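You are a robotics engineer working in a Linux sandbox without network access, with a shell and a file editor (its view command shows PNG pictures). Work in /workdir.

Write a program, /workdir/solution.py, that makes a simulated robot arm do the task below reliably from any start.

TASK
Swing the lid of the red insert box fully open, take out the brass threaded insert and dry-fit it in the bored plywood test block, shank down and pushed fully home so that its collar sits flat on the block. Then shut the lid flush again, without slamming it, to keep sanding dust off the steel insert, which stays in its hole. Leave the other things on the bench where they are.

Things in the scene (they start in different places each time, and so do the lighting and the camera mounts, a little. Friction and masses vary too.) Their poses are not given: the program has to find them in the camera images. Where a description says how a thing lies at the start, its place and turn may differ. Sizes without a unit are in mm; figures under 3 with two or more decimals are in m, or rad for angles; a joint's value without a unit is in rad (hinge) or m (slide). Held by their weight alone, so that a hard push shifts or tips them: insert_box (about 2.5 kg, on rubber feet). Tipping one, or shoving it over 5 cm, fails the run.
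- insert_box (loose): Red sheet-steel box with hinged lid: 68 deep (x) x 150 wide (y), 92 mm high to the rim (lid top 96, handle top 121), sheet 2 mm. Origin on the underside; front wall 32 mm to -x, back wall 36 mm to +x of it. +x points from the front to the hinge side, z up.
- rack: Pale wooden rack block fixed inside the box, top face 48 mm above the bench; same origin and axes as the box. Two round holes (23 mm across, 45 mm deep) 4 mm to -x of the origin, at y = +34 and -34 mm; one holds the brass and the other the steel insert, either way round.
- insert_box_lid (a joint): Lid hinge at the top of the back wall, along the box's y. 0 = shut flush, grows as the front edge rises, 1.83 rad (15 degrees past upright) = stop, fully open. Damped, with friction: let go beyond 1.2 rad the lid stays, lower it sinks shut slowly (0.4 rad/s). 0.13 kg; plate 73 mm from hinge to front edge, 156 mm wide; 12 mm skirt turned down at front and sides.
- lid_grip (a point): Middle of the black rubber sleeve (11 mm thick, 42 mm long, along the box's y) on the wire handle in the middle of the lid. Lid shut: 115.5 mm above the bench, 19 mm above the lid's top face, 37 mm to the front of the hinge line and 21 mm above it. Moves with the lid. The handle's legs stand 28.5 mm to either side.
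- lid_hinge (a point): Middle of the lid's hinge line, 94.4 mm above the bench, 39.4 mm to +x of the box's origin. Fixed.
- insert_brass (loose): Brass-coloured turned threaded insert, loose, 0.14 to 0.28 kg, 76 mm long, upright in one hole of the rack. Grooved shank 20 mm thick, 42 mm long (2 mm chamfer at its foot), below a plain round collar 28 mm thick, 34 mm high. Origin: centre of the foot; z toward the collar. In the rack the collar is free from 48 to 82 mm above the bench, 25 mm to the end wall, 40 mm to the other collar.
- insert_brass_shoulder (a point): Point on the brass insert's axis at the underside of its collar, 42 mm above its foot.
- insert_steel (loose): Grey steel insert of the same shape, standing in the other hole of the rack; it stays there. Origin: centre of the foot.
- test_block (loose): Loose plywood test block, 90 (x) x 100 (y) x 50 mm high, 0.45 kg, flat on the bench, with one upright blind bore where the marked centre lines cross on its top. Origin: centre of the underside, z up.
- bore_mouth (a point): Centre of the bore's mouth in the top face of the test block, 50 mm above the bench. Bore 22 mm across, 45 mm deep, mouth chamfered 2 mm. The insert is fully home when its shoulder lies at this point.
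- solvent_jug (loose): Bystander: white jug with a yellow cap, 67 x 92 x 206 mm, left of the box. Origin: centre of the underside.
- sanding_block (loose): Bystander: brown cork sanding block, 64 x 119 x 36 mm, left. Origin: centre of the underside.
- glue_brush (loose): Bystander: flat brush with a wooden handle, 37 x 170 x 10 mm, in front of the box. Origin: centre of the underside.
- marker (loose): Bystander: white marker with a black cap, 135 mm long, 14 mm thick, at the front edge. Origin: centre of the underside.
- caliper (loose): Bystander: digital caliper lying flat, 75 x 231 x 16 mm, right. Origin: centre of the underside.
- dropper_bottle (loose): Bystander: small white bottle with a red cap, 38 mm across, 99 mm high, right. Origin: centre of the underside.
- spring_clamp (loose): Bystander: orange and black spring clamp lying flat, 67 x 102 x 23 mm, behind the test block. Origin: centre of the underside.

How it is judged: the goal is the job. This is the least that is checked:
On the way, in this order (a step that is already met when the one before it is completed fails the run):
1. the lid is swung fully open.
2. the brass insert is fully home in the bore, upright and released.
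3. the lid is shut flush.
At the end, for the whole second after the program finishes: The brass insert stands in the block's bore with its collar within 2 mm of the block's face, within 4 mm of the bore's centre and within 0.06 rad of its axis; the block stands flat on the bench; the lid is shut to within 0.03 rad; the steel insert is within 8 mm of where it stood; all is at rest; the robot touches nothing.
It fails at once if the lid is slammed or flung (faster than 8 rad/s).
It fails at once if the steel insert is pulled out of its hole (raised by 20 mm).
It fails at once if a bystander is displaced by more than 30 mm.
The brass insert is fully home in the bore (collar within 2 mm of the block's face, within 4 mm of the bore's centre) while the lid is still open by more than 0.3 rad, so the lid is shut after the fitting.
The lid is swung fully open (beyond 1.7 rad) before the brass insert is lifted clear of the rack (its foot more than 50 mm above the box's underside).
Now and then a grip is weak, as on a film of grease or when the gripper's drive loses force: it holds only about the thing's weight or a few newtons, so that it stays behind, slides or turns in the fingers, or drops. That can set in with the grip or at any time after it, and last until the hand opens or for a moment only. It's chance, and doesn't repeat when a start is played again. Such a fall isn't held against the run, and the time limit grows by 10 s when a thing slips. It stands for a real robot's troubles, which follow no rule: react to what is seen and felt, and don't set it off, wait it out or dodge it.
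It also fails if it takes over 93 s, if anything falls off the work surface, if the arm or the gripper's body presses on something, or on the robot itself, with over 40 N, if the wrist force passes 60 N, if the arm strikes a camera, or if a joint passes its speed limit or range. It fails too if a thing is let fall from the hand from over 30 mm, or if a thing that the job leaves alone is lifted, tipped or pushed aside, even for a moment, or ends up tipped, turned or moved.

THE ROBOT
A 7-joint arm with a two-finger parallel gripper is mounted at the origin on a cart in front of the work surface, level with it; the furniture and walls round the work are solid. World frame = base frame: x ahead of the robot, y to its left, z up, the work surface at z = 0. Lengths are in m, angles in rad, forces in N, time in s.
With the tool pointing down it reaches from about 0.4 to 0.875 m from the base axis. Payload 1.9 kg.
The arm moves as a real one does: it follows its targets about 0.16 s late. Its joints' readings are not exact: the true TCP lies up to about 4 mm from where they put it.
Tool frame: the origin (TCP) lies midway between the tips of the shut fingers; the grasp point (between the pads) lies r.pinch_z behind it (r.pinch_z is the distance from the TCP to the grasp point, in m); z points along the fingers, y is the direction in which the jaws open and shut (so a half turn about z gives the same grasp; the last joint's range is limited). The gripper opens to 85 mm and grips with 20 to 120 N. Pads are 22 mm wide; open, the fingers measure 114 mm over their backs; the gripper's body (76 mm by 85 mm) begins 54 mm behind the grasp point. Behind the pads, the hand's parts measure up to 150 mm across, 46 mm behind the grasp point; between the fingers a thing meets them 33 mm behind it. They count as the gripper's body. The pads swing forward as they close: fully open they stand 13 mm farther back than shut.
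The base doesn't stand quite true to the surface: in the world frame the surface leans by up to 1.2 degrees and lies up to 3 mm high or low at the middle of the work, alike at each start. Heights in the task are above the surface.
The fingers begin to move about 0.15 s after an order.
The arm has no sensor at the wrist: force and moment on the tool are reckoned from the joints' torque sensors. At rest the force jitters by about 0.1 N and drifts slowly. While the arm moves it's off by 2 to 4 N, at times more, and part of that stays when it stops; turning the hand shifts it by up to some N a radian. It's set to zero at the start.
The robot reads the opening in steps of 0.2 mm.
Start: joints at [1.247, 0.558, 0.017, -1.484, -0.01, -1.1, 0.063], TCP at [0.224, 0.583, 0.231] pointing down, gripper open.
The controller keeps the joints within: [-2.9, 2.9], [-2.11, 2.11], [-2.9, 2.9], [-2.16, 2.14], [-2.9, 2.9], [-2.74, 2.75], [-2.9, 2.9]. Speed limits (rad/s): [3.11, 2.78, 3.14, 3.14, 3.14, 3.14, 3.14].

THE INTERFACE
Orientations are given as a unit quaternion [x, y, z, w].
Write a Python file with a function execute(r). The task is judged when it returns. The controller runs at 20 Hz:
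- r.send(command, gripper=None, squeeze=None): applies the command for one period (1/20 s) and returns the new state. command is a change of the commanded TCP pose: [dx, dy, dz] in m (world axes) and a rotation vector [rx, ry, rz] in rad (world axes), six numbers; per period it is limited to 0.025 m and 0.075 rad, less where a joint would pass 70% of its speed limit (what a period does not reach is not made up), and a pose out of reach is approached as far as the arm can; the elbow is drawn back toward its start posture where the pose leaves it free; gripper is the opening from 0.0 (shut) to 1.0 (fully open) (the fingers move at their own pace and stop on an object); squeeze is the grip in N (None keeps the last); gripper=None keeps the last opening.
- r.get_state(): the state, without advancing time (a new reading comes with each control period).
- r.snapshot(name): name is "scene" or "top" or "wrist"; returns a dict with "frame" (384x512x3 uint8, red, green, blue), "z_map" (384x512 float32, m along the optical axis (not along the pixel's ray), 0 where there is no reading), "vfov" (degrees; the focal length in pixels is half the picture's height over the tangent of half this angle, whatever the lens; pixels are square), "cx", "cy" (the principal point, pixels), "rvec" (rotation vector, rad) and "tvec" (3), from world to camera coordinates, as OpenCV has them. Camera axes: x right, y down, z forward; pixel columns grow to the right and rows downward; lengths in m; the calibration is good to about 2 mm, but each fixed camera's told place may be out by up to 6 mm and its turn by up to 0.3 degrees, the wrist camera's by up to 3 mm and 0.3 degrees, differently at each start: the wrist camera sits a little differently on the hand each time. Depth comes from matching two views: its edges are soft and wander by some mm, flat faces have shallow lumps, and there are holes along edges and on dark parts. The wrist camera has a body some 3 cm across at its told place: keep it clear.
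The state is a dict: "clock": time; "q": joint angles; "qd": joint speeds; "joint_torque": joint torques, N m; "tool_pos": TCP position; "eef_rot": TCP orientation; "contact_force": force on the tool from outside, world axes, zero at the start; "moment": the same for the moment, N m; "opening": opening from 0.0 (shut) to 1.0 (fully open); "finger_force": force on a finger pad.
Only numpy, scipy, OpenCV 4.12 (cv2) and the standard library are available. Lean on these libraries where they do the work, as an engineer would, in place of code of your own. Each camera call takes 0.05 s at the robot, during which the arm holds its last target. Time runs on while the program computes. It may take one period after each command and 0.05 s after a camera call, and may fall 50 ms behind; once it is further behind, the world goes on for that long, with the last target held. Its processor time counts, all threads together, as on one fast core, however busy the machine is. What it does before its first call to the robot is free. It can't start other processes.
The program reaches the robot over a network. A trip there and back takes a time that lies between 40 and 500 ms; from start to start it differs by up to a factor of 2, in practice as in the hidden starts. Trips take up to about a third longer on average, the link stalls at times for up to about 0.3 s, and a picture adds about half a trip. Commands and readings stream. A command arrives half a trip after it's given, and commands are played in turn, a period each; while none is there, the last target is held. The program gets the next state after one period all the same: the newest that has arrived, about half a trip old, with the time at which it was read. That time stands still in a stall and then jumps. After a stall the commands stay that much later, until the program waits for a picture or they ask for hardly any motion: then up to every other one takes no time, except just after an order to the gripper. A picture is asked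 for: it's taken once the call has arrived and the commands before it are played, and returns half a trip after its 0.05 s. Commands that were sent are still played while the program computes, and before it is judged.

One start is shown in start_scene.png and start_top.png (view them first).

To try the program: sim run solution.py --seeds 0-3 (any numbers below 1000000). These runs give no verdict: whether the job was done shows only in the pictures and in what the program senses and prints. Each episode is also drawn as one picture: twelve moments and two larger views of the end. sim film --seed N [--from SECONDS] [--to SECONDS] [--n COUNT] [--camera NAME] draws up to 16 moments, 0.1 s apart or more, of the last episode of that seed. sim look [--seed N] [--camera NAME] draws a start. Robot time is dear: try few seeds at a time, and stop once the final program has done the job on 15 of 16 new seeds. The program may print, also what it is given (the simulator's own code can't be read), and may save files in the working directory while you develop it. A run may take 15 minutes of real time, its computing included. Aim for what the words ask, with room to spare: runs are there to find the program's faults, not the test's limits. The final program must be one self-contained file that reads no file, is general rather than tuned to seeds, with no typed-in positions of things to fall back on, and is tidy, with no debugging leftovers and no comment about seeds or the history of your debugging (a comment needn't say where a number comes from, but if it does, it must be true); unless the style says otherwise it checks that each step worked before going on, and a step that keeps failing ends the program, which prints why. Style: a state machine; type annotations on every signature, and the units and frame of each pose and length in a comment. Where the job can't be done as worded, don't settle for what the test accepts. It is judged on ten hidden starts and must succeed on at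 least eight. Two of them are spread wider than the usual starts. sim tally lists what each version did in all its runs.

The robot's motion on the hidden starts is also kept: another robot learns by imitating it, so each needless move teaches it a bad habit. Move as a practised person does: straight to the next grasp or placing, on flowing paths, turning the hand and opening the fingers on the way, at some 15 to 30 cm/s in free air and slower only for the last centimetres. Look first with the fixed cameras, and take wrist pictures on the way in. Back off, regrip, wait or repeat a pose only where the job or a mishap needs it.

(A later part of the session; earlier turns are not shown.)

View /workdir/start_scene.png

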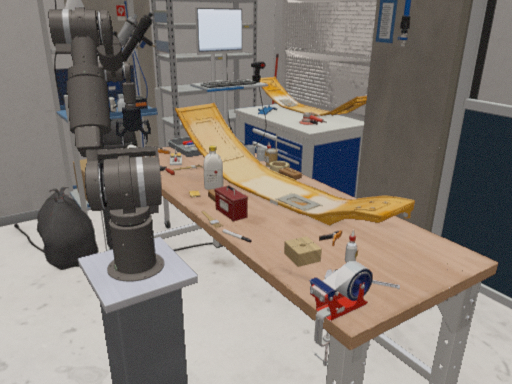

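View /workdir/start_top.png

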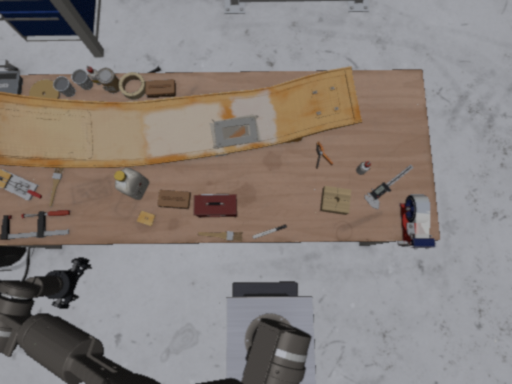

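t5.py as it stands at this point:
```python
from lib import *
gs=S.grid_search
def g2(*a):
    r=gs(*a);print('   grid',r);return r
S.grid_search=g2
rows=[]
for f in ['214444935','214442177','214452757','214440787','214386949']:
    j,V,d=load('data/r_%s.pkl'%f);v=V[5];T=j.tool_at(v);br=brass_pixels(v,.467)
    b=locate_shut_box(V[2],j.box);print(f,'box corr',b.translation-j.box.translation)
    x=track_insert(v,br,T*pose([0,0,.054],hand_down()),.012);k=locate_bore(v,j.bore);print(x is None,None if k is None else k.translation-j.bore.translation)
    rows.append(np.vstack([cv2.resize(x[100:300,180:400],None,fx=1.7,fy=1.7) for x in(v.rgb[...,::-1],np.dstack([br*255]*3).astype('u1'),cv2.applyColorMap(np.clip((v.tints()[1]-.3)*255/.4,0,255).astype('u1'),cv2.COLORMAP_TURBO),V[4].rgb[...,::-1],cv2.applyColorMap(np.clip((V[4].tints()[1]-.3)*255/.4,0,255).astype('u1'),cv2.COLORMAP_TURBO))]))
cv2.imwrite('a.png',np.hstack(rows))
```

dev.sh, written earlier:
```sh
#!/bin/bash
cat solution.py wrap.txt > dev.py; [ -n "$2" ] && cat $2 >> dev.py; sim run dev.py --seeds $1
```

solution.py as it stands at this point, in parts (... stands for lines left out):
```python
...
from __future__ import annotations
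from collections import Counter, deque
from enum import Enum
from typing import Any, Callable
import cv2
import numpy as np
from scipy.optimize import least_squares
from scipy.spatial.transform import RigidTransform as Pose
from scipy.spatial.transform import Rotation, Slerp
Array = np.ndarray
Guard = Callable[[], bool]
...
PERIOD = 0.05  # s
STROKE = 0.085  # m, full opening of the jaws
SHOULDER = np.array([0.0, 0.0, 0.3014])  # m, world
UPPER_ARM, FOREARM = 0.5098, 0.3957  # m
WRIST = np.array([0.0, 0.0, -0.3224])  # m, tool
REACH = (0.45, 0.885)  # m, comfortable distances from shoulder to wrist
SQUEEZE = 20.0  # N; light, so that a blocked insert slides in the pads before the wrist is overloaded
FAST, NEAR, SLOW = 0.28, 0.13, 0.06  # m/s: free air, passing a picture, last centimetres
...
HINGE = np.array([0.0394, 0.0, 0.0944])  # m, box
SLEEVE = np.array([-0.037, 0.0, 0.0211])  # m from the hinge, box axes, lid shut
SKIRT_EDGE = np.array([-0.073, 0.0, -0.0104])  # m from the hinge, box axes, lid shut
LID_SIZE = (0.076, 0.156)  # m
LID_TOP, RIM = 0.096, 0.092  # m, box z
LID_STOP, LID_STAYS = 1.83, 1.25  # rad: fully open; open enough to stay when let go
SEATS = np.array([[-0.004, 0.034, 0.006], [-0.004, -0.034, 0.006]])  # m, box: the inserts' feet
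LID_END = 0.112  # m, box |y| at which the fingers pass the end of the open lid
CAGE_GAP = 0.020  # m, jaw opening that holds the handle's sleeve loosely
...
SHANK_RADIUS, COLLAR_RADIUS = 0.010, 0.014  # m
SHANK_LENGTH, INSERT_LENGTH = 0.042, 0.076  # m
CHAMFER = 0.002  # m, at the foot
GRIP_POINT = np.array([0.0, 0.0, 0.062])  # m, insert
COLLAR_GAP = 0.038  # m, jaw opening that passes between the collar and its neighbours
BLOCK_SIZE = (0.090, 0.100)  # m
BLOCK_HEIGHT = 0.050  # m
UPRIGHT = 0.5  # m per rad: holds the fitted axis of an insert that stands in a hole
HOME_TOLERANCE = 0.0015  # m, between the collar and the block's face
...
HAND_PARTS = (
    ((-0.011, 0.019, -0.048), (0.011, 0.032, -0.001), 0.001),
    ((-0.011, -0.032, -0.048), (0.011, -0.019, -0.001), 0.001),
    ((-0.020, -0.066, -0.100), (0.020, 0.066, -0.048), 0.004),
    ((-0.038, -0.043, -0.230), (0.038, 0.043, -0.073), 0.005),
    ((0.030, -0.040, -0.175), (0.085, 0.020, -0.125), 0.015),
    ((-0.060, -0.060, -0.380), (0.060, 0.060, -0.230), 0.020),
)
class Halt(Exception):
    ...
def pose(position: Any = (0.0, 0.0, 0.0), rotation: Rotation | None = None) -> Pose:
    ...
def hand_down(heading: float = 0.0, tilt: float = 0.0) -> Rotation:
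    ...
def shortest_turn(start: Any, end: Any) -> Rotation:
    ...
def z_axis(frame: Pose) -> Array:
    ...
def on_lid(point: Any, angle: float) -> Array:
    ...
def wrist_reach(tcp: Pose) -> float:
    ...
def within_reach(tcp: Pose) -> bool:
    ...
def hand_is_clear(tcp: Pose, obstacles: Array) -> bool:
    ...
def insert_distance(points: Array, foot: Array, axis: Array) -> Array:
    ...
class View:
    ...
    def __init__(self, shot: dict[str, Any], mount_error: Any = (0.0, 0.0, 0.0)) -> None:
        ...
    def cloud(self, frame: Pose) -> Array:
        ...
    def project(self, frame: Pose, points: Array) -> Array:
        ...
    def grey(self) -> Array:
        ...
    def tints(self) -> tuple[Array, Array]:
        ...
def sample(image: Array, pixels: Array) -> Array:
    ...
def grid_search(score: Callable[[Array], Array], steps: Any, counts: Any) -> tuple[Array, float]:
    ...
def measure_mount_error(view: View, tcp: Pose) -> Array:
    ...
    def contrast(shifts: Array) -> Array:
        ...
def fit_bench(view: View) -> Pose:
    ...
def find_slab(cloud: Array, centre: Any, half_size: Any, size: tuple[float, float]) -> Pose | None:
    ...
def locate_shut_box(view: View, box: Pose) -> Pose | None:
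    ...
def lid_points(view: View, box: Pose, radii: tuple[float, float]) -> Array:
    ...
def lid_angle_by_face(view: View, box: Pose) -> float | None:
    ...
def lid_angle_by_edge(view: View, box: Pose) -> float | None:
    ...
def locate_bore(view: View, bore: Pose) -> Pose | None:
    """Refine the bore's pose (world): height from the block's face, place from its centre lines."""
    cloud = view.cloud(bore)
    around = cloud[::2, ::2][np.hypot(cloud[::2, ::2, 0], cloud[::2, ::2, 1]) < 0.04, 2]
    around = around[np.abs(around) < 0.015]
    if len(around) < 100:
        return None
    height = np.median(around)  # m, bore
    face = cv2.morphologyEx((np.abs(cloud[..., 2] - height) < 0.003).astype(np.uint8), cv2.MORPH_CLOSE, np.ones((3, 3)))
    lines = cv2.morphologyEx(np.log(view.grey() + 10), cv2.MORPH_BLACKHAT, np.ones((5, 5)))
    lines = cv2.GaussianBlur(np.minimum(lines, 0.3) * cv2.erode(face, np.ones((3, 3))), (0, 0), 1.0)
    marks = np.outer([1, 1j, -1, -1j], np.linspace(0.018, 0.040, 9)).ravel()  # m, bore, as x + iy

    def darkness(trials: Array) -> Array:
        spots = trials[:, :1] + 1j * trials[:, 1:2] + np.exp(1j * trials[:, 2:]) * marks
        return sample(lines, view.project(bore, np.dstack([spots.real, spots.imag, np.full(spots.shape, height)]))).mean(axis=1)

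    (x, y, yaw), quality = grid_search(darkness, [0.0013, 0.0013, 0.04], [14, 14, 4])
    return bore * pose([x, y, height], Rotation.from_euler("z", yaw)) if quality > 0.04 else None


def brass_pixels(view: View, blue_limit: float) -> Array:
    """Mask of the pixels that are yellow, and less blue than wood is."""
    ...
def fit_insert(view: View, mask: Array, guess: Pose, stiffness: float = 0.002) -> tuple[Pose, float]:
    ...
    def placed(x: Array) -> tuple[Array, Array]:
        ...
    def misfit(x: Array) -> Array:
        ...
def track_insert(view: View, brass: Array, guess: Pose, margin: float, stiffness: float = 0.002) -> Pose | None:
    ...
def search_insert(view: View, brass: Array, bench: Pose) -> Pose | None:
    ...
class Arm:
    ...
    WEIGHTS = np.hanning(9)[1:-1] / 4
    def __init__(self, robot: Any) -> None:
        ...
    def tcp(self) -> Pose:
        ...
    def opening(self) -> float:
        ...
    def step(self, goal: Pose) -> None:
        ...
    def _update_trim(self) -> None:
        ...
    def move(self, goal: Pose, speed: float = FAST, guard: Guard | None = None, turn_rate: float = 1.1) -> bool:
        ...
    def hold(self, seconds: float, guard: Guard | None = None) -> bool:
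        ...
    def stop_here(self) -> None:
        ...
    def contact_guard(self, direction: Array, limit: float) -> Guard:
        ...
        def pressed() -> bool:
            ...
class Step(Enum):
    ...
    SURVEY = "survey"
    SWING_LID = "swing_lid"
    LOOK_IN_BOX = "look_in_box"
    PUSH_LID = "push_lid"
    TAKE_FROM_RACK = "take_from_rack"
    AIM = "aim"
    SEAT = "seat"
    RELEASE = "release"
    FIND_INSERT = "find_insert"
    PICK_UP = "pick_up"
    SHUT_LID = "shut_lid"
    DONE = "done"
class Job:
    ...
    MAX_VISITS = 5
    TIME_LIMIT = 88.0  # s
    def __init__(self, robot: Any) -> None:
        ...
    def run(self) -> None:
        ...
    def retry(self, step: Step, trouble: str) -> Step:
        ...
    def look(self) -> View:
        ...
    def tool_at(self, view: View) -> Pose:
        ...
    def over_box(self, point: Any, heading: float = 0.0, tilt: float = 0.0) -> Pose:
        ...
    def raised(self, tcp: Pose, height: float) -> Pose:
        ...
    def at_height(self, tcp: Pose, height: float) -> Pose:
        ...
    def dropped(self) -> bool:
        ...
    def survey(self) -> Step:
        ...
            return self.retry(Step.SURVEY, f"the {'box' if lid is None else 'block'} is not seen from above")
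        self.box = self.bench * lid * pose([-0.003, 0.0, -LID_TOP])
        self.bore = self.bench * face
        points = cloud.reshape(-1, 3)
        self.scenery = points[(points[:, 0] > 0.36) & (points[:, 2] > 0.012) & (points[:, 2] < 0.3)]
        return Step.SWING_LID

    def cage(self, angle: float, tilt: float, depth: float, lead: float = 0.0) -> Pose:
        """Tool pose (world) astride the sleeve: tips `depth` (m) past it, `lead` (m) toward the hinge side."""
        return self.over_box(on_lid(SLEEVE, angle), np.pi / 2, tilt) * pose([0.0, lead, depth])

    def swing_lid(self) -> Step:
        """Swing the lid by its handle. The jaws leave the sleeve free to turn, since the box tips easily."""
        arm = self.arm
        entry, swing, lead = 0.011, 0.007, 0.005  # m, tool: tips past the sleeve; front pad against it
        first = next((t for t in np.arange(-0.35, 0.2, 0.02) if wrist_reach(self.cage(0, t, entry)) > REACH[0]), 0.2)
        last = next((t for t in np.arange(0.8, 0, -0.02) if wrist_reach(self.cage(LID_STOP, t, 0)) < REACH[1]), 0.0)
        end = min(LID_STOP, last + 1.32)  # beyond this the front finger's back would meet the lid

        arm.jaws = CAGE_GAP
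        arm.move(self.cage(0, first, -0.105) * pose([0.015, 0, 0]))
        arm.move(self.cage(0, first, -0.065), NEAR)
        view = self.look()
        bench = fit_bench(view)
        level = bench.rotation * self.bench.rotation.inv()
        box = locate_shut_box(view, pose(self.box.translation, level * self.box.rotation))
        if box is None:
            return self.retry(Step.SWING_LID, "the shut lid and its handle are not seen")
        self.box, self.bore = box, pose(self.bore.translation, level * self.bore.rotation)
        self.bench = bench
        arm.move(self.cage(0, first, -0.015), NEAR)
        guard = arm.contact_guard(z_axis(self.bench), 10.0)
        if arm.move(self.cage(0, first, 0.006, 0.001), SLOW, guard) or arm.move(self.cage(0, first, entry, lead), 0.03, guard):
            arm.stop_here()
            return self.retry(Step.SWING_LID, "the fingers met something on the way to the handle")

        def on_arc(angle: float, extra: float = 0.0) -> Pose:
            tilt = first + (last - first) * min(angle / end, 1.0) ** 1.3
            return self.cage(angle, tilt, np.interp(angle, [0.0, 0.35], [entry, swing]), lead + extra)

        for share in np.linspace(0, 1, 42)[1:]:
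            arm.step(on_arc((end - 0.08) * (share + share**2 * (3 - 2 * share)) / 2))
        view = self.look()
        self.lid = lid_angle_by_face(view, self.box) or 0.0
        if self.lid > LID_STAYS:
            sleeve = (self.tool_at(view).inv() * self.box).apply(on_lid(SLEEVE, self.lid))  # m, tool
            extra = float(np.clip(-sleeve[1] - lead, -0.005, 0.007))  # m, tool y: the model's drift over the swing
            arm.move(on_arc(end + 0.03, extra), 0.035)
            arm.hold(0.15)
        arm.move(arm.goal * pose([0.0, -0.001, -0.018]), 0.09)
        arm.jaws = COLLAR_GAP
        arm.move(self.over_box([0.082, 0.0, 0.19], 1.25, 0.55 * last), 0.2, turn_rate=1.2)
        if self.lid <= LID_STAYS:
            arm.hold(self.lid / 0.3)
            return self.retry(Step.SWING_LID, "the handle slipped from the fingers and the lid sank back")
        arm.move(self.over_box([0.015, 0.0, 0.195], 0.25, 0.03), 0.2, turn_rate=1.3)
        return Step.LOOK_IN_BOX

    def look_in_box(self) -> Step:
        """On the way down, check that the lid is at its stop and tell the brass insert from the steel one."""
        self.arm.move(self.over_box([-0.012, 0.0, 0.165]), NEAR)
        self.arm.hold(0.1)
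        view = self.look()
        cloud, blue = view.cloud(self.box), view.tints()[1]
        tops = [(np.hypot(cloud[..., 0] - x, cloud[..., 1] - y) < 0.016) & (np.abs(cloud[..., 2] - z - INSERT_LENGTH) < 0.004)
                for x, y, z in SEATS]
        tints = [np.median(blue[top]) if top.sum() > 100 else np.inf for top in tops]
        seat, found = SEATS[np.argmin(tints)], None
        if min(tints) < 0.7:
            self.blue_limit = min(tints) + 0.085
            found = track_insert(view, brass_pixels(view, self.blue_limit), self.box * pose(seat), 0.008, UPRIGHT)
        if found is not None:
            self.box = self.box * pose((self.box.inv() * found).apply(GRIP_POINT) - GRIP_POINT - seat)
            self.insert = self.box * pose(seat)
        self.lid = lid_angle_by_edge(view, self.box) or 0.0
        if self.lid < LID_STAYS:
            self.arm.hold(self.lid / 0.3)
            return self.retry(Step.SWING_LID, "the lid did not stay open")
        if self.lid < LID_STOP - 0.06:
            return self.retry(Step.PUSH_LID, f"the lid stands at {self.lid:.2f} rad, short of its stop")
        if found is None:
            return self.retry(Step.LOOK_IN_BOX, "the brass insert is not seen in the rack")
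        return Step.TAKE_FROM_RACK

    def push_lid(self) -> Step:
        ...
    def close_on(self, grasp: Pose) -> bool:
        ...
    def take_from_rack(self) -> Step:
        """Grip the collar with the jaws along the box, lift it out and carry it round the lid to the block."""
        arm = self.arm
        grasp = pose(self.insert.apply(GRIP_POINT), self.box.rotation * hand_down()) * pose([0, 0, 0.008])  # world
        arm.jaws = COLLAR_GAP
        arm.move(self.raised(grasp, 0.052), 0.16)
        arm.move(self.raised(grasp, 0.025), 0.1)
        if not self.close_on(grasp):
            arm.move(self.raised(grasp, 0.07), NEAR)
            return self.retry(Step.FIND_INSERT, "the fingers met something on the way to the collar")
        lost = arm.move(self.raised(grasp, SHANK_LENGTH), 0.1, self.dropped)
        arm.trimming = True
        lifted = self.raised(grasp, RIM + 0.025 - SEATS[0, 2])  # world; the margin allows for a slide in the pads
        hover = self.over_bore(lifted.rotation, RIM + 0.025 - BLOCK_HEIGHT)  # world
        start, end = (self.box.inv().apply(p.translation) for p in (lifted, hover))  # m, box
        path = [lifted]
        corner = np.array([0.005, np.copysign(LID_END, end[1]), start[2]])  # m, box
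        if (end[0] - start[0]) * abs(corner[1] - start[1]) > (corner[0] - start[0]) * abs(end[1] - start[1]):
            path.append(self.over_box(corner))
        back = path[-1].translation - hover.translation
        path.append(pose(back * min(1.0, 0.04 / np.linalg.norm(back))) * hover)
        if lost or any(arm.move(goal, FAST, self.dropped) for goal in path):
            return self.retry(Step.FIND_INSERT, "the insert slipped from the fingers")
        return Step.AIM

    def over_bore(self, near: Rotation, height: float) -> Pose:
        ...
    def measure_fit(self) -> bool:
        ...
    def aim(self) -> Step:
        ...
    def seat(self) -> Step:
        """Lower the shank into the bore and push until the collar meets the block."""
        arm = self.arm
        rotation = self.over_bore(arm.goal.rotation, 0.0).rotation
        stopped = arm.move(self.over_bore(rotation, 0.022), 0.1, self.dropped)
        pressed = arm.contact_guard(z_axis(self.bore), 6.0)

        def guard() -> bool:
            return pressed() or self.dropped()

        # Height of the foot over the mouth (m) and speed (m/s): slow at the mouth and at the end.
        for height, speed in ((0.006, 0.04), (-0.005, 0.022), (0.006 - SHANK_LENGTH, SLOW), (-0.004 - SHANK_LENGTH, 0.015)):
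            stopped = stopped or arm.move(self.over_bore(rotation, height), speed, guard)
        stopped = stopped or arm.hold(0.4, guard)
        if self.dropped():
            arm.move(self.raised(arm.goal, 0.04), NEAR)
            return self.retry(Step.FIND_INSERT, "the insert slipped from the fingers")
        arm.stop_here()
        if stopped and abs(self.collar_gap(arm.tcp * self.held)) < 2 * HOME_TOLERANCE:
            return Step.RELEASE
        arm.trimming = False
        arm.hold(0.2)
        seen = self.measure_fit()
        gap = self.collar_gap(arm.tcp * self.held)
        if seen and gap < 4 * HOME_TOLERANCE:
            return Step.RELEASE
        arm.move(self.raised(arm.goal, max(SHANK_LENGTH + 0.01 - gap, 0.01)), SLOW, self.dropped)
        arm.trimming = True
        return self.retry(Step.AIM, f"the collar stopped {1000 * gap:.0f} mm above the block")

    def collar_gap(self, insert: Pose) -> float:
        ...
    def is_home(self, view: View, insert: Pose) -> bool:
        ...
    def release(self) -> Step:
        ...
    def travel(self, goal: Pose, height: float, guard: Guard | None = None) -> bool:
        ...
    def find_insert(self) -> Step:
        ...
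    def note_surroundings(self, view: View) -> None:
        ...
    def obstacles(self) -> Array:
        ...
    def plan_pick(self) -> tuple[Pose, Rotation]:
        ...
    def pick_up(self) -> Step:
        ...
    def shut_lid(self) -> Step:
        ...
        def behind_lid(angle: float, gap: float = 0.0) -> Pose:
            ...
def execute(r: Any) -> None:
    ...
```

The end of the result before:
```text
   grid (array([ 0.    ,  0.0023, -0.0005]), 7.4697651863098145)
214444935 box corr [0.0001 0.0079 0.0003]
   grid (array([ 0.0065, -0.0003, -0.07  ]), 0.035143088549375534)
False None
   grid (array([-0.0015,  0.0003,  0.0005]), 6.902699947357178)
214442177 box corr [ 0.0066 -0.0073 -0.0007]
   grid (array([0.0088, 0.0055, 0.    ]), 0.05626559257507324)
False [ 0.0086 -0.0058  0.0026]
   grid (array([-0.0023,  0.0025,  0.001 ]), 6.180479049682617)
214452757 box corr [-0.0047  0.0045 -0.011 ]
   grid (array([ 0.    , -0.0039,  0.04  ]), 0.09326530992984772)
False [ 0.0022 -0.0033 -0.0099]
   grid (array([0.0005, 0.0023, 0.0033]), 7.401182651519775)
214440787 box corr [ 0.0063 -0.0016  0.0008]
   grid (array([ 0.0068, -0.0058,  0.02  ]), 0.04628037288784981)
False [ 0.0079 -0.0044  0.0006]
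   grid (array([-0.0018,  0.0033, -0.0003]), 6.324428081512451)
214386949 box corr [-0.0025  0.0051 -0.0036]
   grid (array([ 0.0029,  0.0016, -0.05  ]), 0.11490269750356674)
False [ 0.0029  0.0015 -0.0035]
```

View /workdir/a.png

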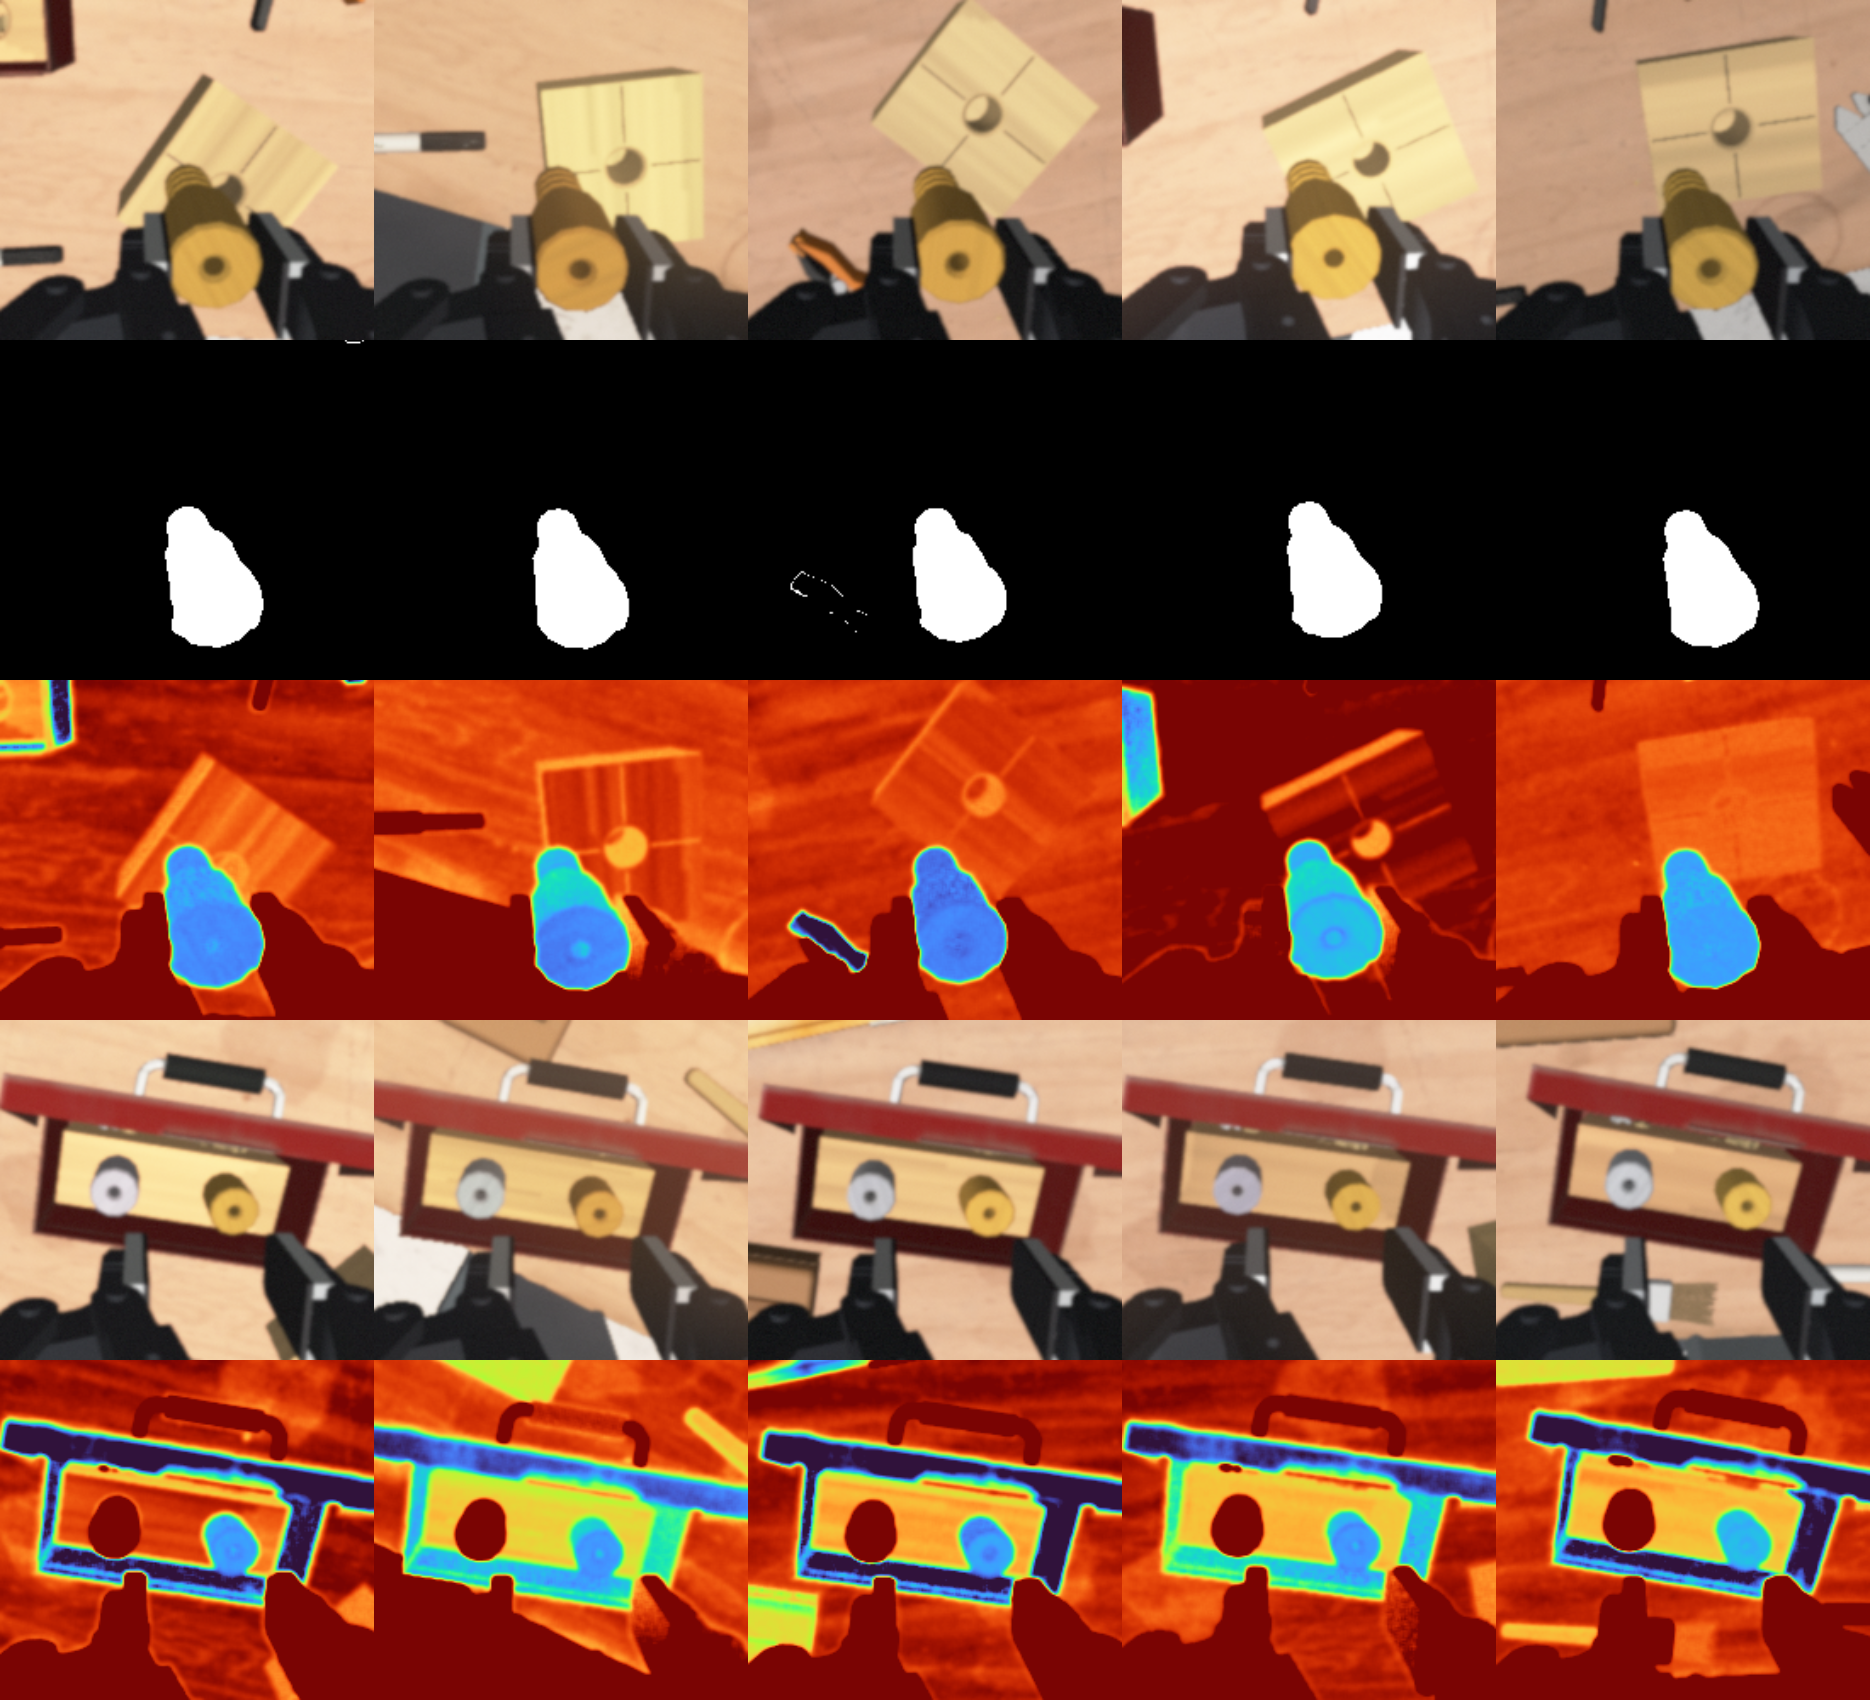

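```bash
cd /workdir; cat > ed.py <<'E'
s=open('solution.py').read()
def R(a,b):
    global s
    assert s.count(a)==1,(a,s.count(a)); s=s.replace(a,b)
def W(): open('solution.py','w').write(s)
E
python3 - <<'E'
from ed import *
R("np.log(view.grey() + 10), cv2.MORPH_BLACKHAT","np.log(view.rgb[..., 2] + np.float32(10)), cv2.MORPH_BLACKHAT")
R('''        return sample(lines, view.project(bore, np.dstack([spots.real, spots.imag, np.full(spots.shape, height)]))).mean(axis=1)

    (x, y, yaw), quality = grid_search(darkness, [0.0013, 0.0013, 0.04], [14, 14, 4])
    return bore * pose([x, y, height], Rotation.from_euler("z", yaw)) if quality > 0.04 else None
''','''        return sample(lines, view.project(bore, np.dstack([spots.real, spots.imag, np.full(spots.shape, height)])))

    best, _ = grid_search(lambda trials: darkness(trials).mean(axis=1), [0.0013, 0.0013, 0.04], [14, 14, 4])
    along_x, along_y = darkness(best[None]).reshape(2, 2, -1).mean(axis=2).max(axis=0)
    if min(along_x, along_y) < 0.04:
        return None
    return bore * pose([best[0], best[1], height], Rotation.from_euler("z", best[2]))
''')
R('''        self.box, self.bore = box, pose(self.bore.translation, level * self.bore.rotation)
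        self.bench = bench
''','''        self.bench, self.bore = bench, pose(self.bore.translation, level * self.bore.rotation)
        self.correct_box(box)
''')
R('''            self.box = self.box * pose((self.box.inv() * found).apply(GRIP_POINT) - GRIP_POINT - seat)
''','''            self.correct_box(self.box * pose((self.box.inv() * found).apply(GRIP_POINT) - GRIP_POINT - seat))
''')
R('''    def cage(self''','''    def correct_box(self, box: Pose) -> None:
        """Take a closer measurement of the box (world). The top camera misplaced the block about as much."""
        self.bore = pose(box.translation - self.box.translation) * self.bore
        self.box = box

    def cage(self''')
R('''        start, end = (self.box.inv().apply(p.translation) for p in (lifted, hover))  # m, box
        path = [lifted]
        corner = np.array([0.005, np.copysign(LID_END, end[1]), start[2]])  # m, box
''','''        start, end = (self.box.inv().apply(p.translation) for p in (lifted, hover))  # m, box
        side = np.copysign(1.0, end[1])
        end += [-0.02, -0.035 * side, 0.0]  # from here the camera sees the bore past the insert
        path = [lifted]
        corner = np.array([0.005, side * LID_END, start[2]])  # m, box
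''')
R('''        back = path[-1].translation - hover.translation
        path.append(pose(back * min(1.0, 0.04 / np.linalg.norm(back))) * hover)
''','''        path.append(self.over_box(end))
''')
R('''        if (end[0] - start[0]) * abs(corner[1] - start[1]) > (corner[0] - start[0]) * abs(end[1] - start[1]):
''','''        lead, run = (end - start)[:2] * [1, side], (corner - start)[:2] * [1, side]
        if end[0] > corner[0] and lead[0] * run[1] > run[0] * lead[1]:
''')
R('''        # Height of the foot over the mouth (m) and speed (m/s): slow at the mouth and at the end.
        for height, speed in ((0.006, 0.04), (-0.005, 0.022), (0.006 - SHANK_LENGTH, SLOW), (-0.004 - SHANK_LENGTH, 0.015)):
            stopped = stopped or arm.move(self.over_bore(rotation, height), speed, guard)
        stopped = stopped or arm.hold(0.4, guard)
''','''        def lower(*stages: tuple[float, float]) -> bool:
            """Each stage is the foot's height over the mouth (m) and the speed (m/s); True if stopped."""
            return any(arm.move(self.over_bore(rotation, height), speed, guard) for height, speed in stages)

        stopped = stopped or lower((0.008, 0.045), (0.003, 0.017))
        for _ in range(30):
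            if stopped or np.linalg.norm((self.bore.inv() * arm.tcp * self.held).translation[:2]) < 0.0012:
                break
            stopped = arm.hold(PERIOD, guard)
        home = -SHANK_LENGTH
        stopped = stopped or lower((-0.004, 0.022), (home + 0.006, SLOW), (home + 0.002, 0.02), (home - 0.003, 0.0045))
        stopped = stopped or arm.hold(0.4, guard)
''')
R("arm.contact_guard(z_axis(self.bore), 6.0)","arm.contact_guard(z_axis(self.bore), 5.0)")
W()
E
python3 t5.py | grep -v grid; ./dev.sh 5-8
```

```text
214444935 box corr [0.0001 0.0079 0.0003]
False None
214442177 box corr [ 0.0066 -0.0073 -0.0007]
False [ 0.0086 -0.0058  0.0026]
214452757 box corr [-0.0047  0.0045 -0.011 ]
False [ 0.0022 -0.0033 -0.0099]
214440787 box corr [ 0.0063 -0.0016  0.0008]
False [ 0.0079 -0.0044  0.0006]
214386949 box corr [-0.0025  0.0051 -0.0036]
False [ 0.0029  0.0015 -0.0035]
seed 5: ran (22.79 s, 0.31 s of it while the program computed)
  peaks (forces smoothed over 0.04 s; joint_speed as a share of its limit): {'wrist_N': 24.98, 'joint_speed': 0.37}
  printed:
        face 1.541
        edge 1.853
        boxshift [ 0.1019 -0.0988 -0.0893] blue 0.486 box [ 0.6117  0.1348 -0.0017]
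    10.2 s: the insert slipped from the fingers; on to FIND_INSERT.
        gap (-2.2, array([166.5424, 160.6628]))
        fit (True, array([ 0.0007, -0.0003,  0.0558]), array([-0.0045,  0.0007, -1.    ]))
        gap (0.0, array([-0.0151,  0.134 ]))
        gap (-0.4, array([ 0.3761, -0.1069]))
        face -0.001
    Done at 21.4 s.
    data/r_214595191.pkl
seed 6: ran (20.72 s)
  peaks (forces smoothed over 0.04 s; joint_speed as a share of its limit): {'wrist_N': 23.76, 'joint_speed': 0.37}
  printed:
        face 1.516
        edge 1.839
        boxshift [ 1.2778 -3.8082 -0.0827] blue 0.467 box [ 0.5854  0.215  -0.0014]
        fit (True, array([ 0.0009, -0.0008,  0.0559]), array([-0.002 ,  0.0061, -1.    ]))
        gap (-0.7, array([0.1325, 0.1284]))
        gap (-0.5, array([-0.1739,  0.6679]))
        face -0.002
    Done at 19.2 s.
    data/r_214569616.pkl
seed 7: ran (21.07 s, 0.05 s of it while the program computed)
  peaks (forces smoothed over 0.04 s; joint_speed as a share of its limit): {'wrist_N': 20.3, 'joint_speed': 0.39}
  printed:
        face 1.581
        edge 1.838
        boxshift [-0.1931 -2.9557 -0.3246] blue 0.471 box [ 0.492   0.1348 -0.0002]
        fit (True, array([ 0.0024, -0.0005,  0.0552]), array([-0.0164,  0.008 , -0.9998]))
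        gap (0.2, array([ 0.1105, -0.0992]))
        gap (-0.3, array([-0.8864, -0.3432]))
        face 0.006
    Done at 19.6 s.
    data/r_214570003.pkl
seed 8: ran (21.39 s, 0.05 s of it while the program computed)
  peaks (forces smoothed over 0.04 s; joint_speed as a share of its limit): {'wrist_N': 26.91, 'joint_speed': 0.35}
  printed:
        face 1.58
        edge 1.857
        boxshift [-1.0313  0.8841 -0.4888] blue 0.486 box [ 0.5489  0.1292 -0.0012]
        fit (True, array([ 0.0057, -0.0003,  0.0594]), array([-0.0546,  0.0018, -0.9985]))
        gap (-0.2, array([-0.0164,  0.6336]))
        gap (-0.2, array([-0.035,  0.227]))
        face 0.001
    Done at 19.9 s.
    data/r_214573482.pkl
seed 5 drawn, picture: /workdir/pics/film_29_5.png
seed 6 drawn, picture: /workdir/pics/film_29_6.png
seed 7 drawn, picture: /workdir/pics/film_29_7.png
seed 8 drawn, picture: /workdir/pics/film_29_8.png
4 run
```

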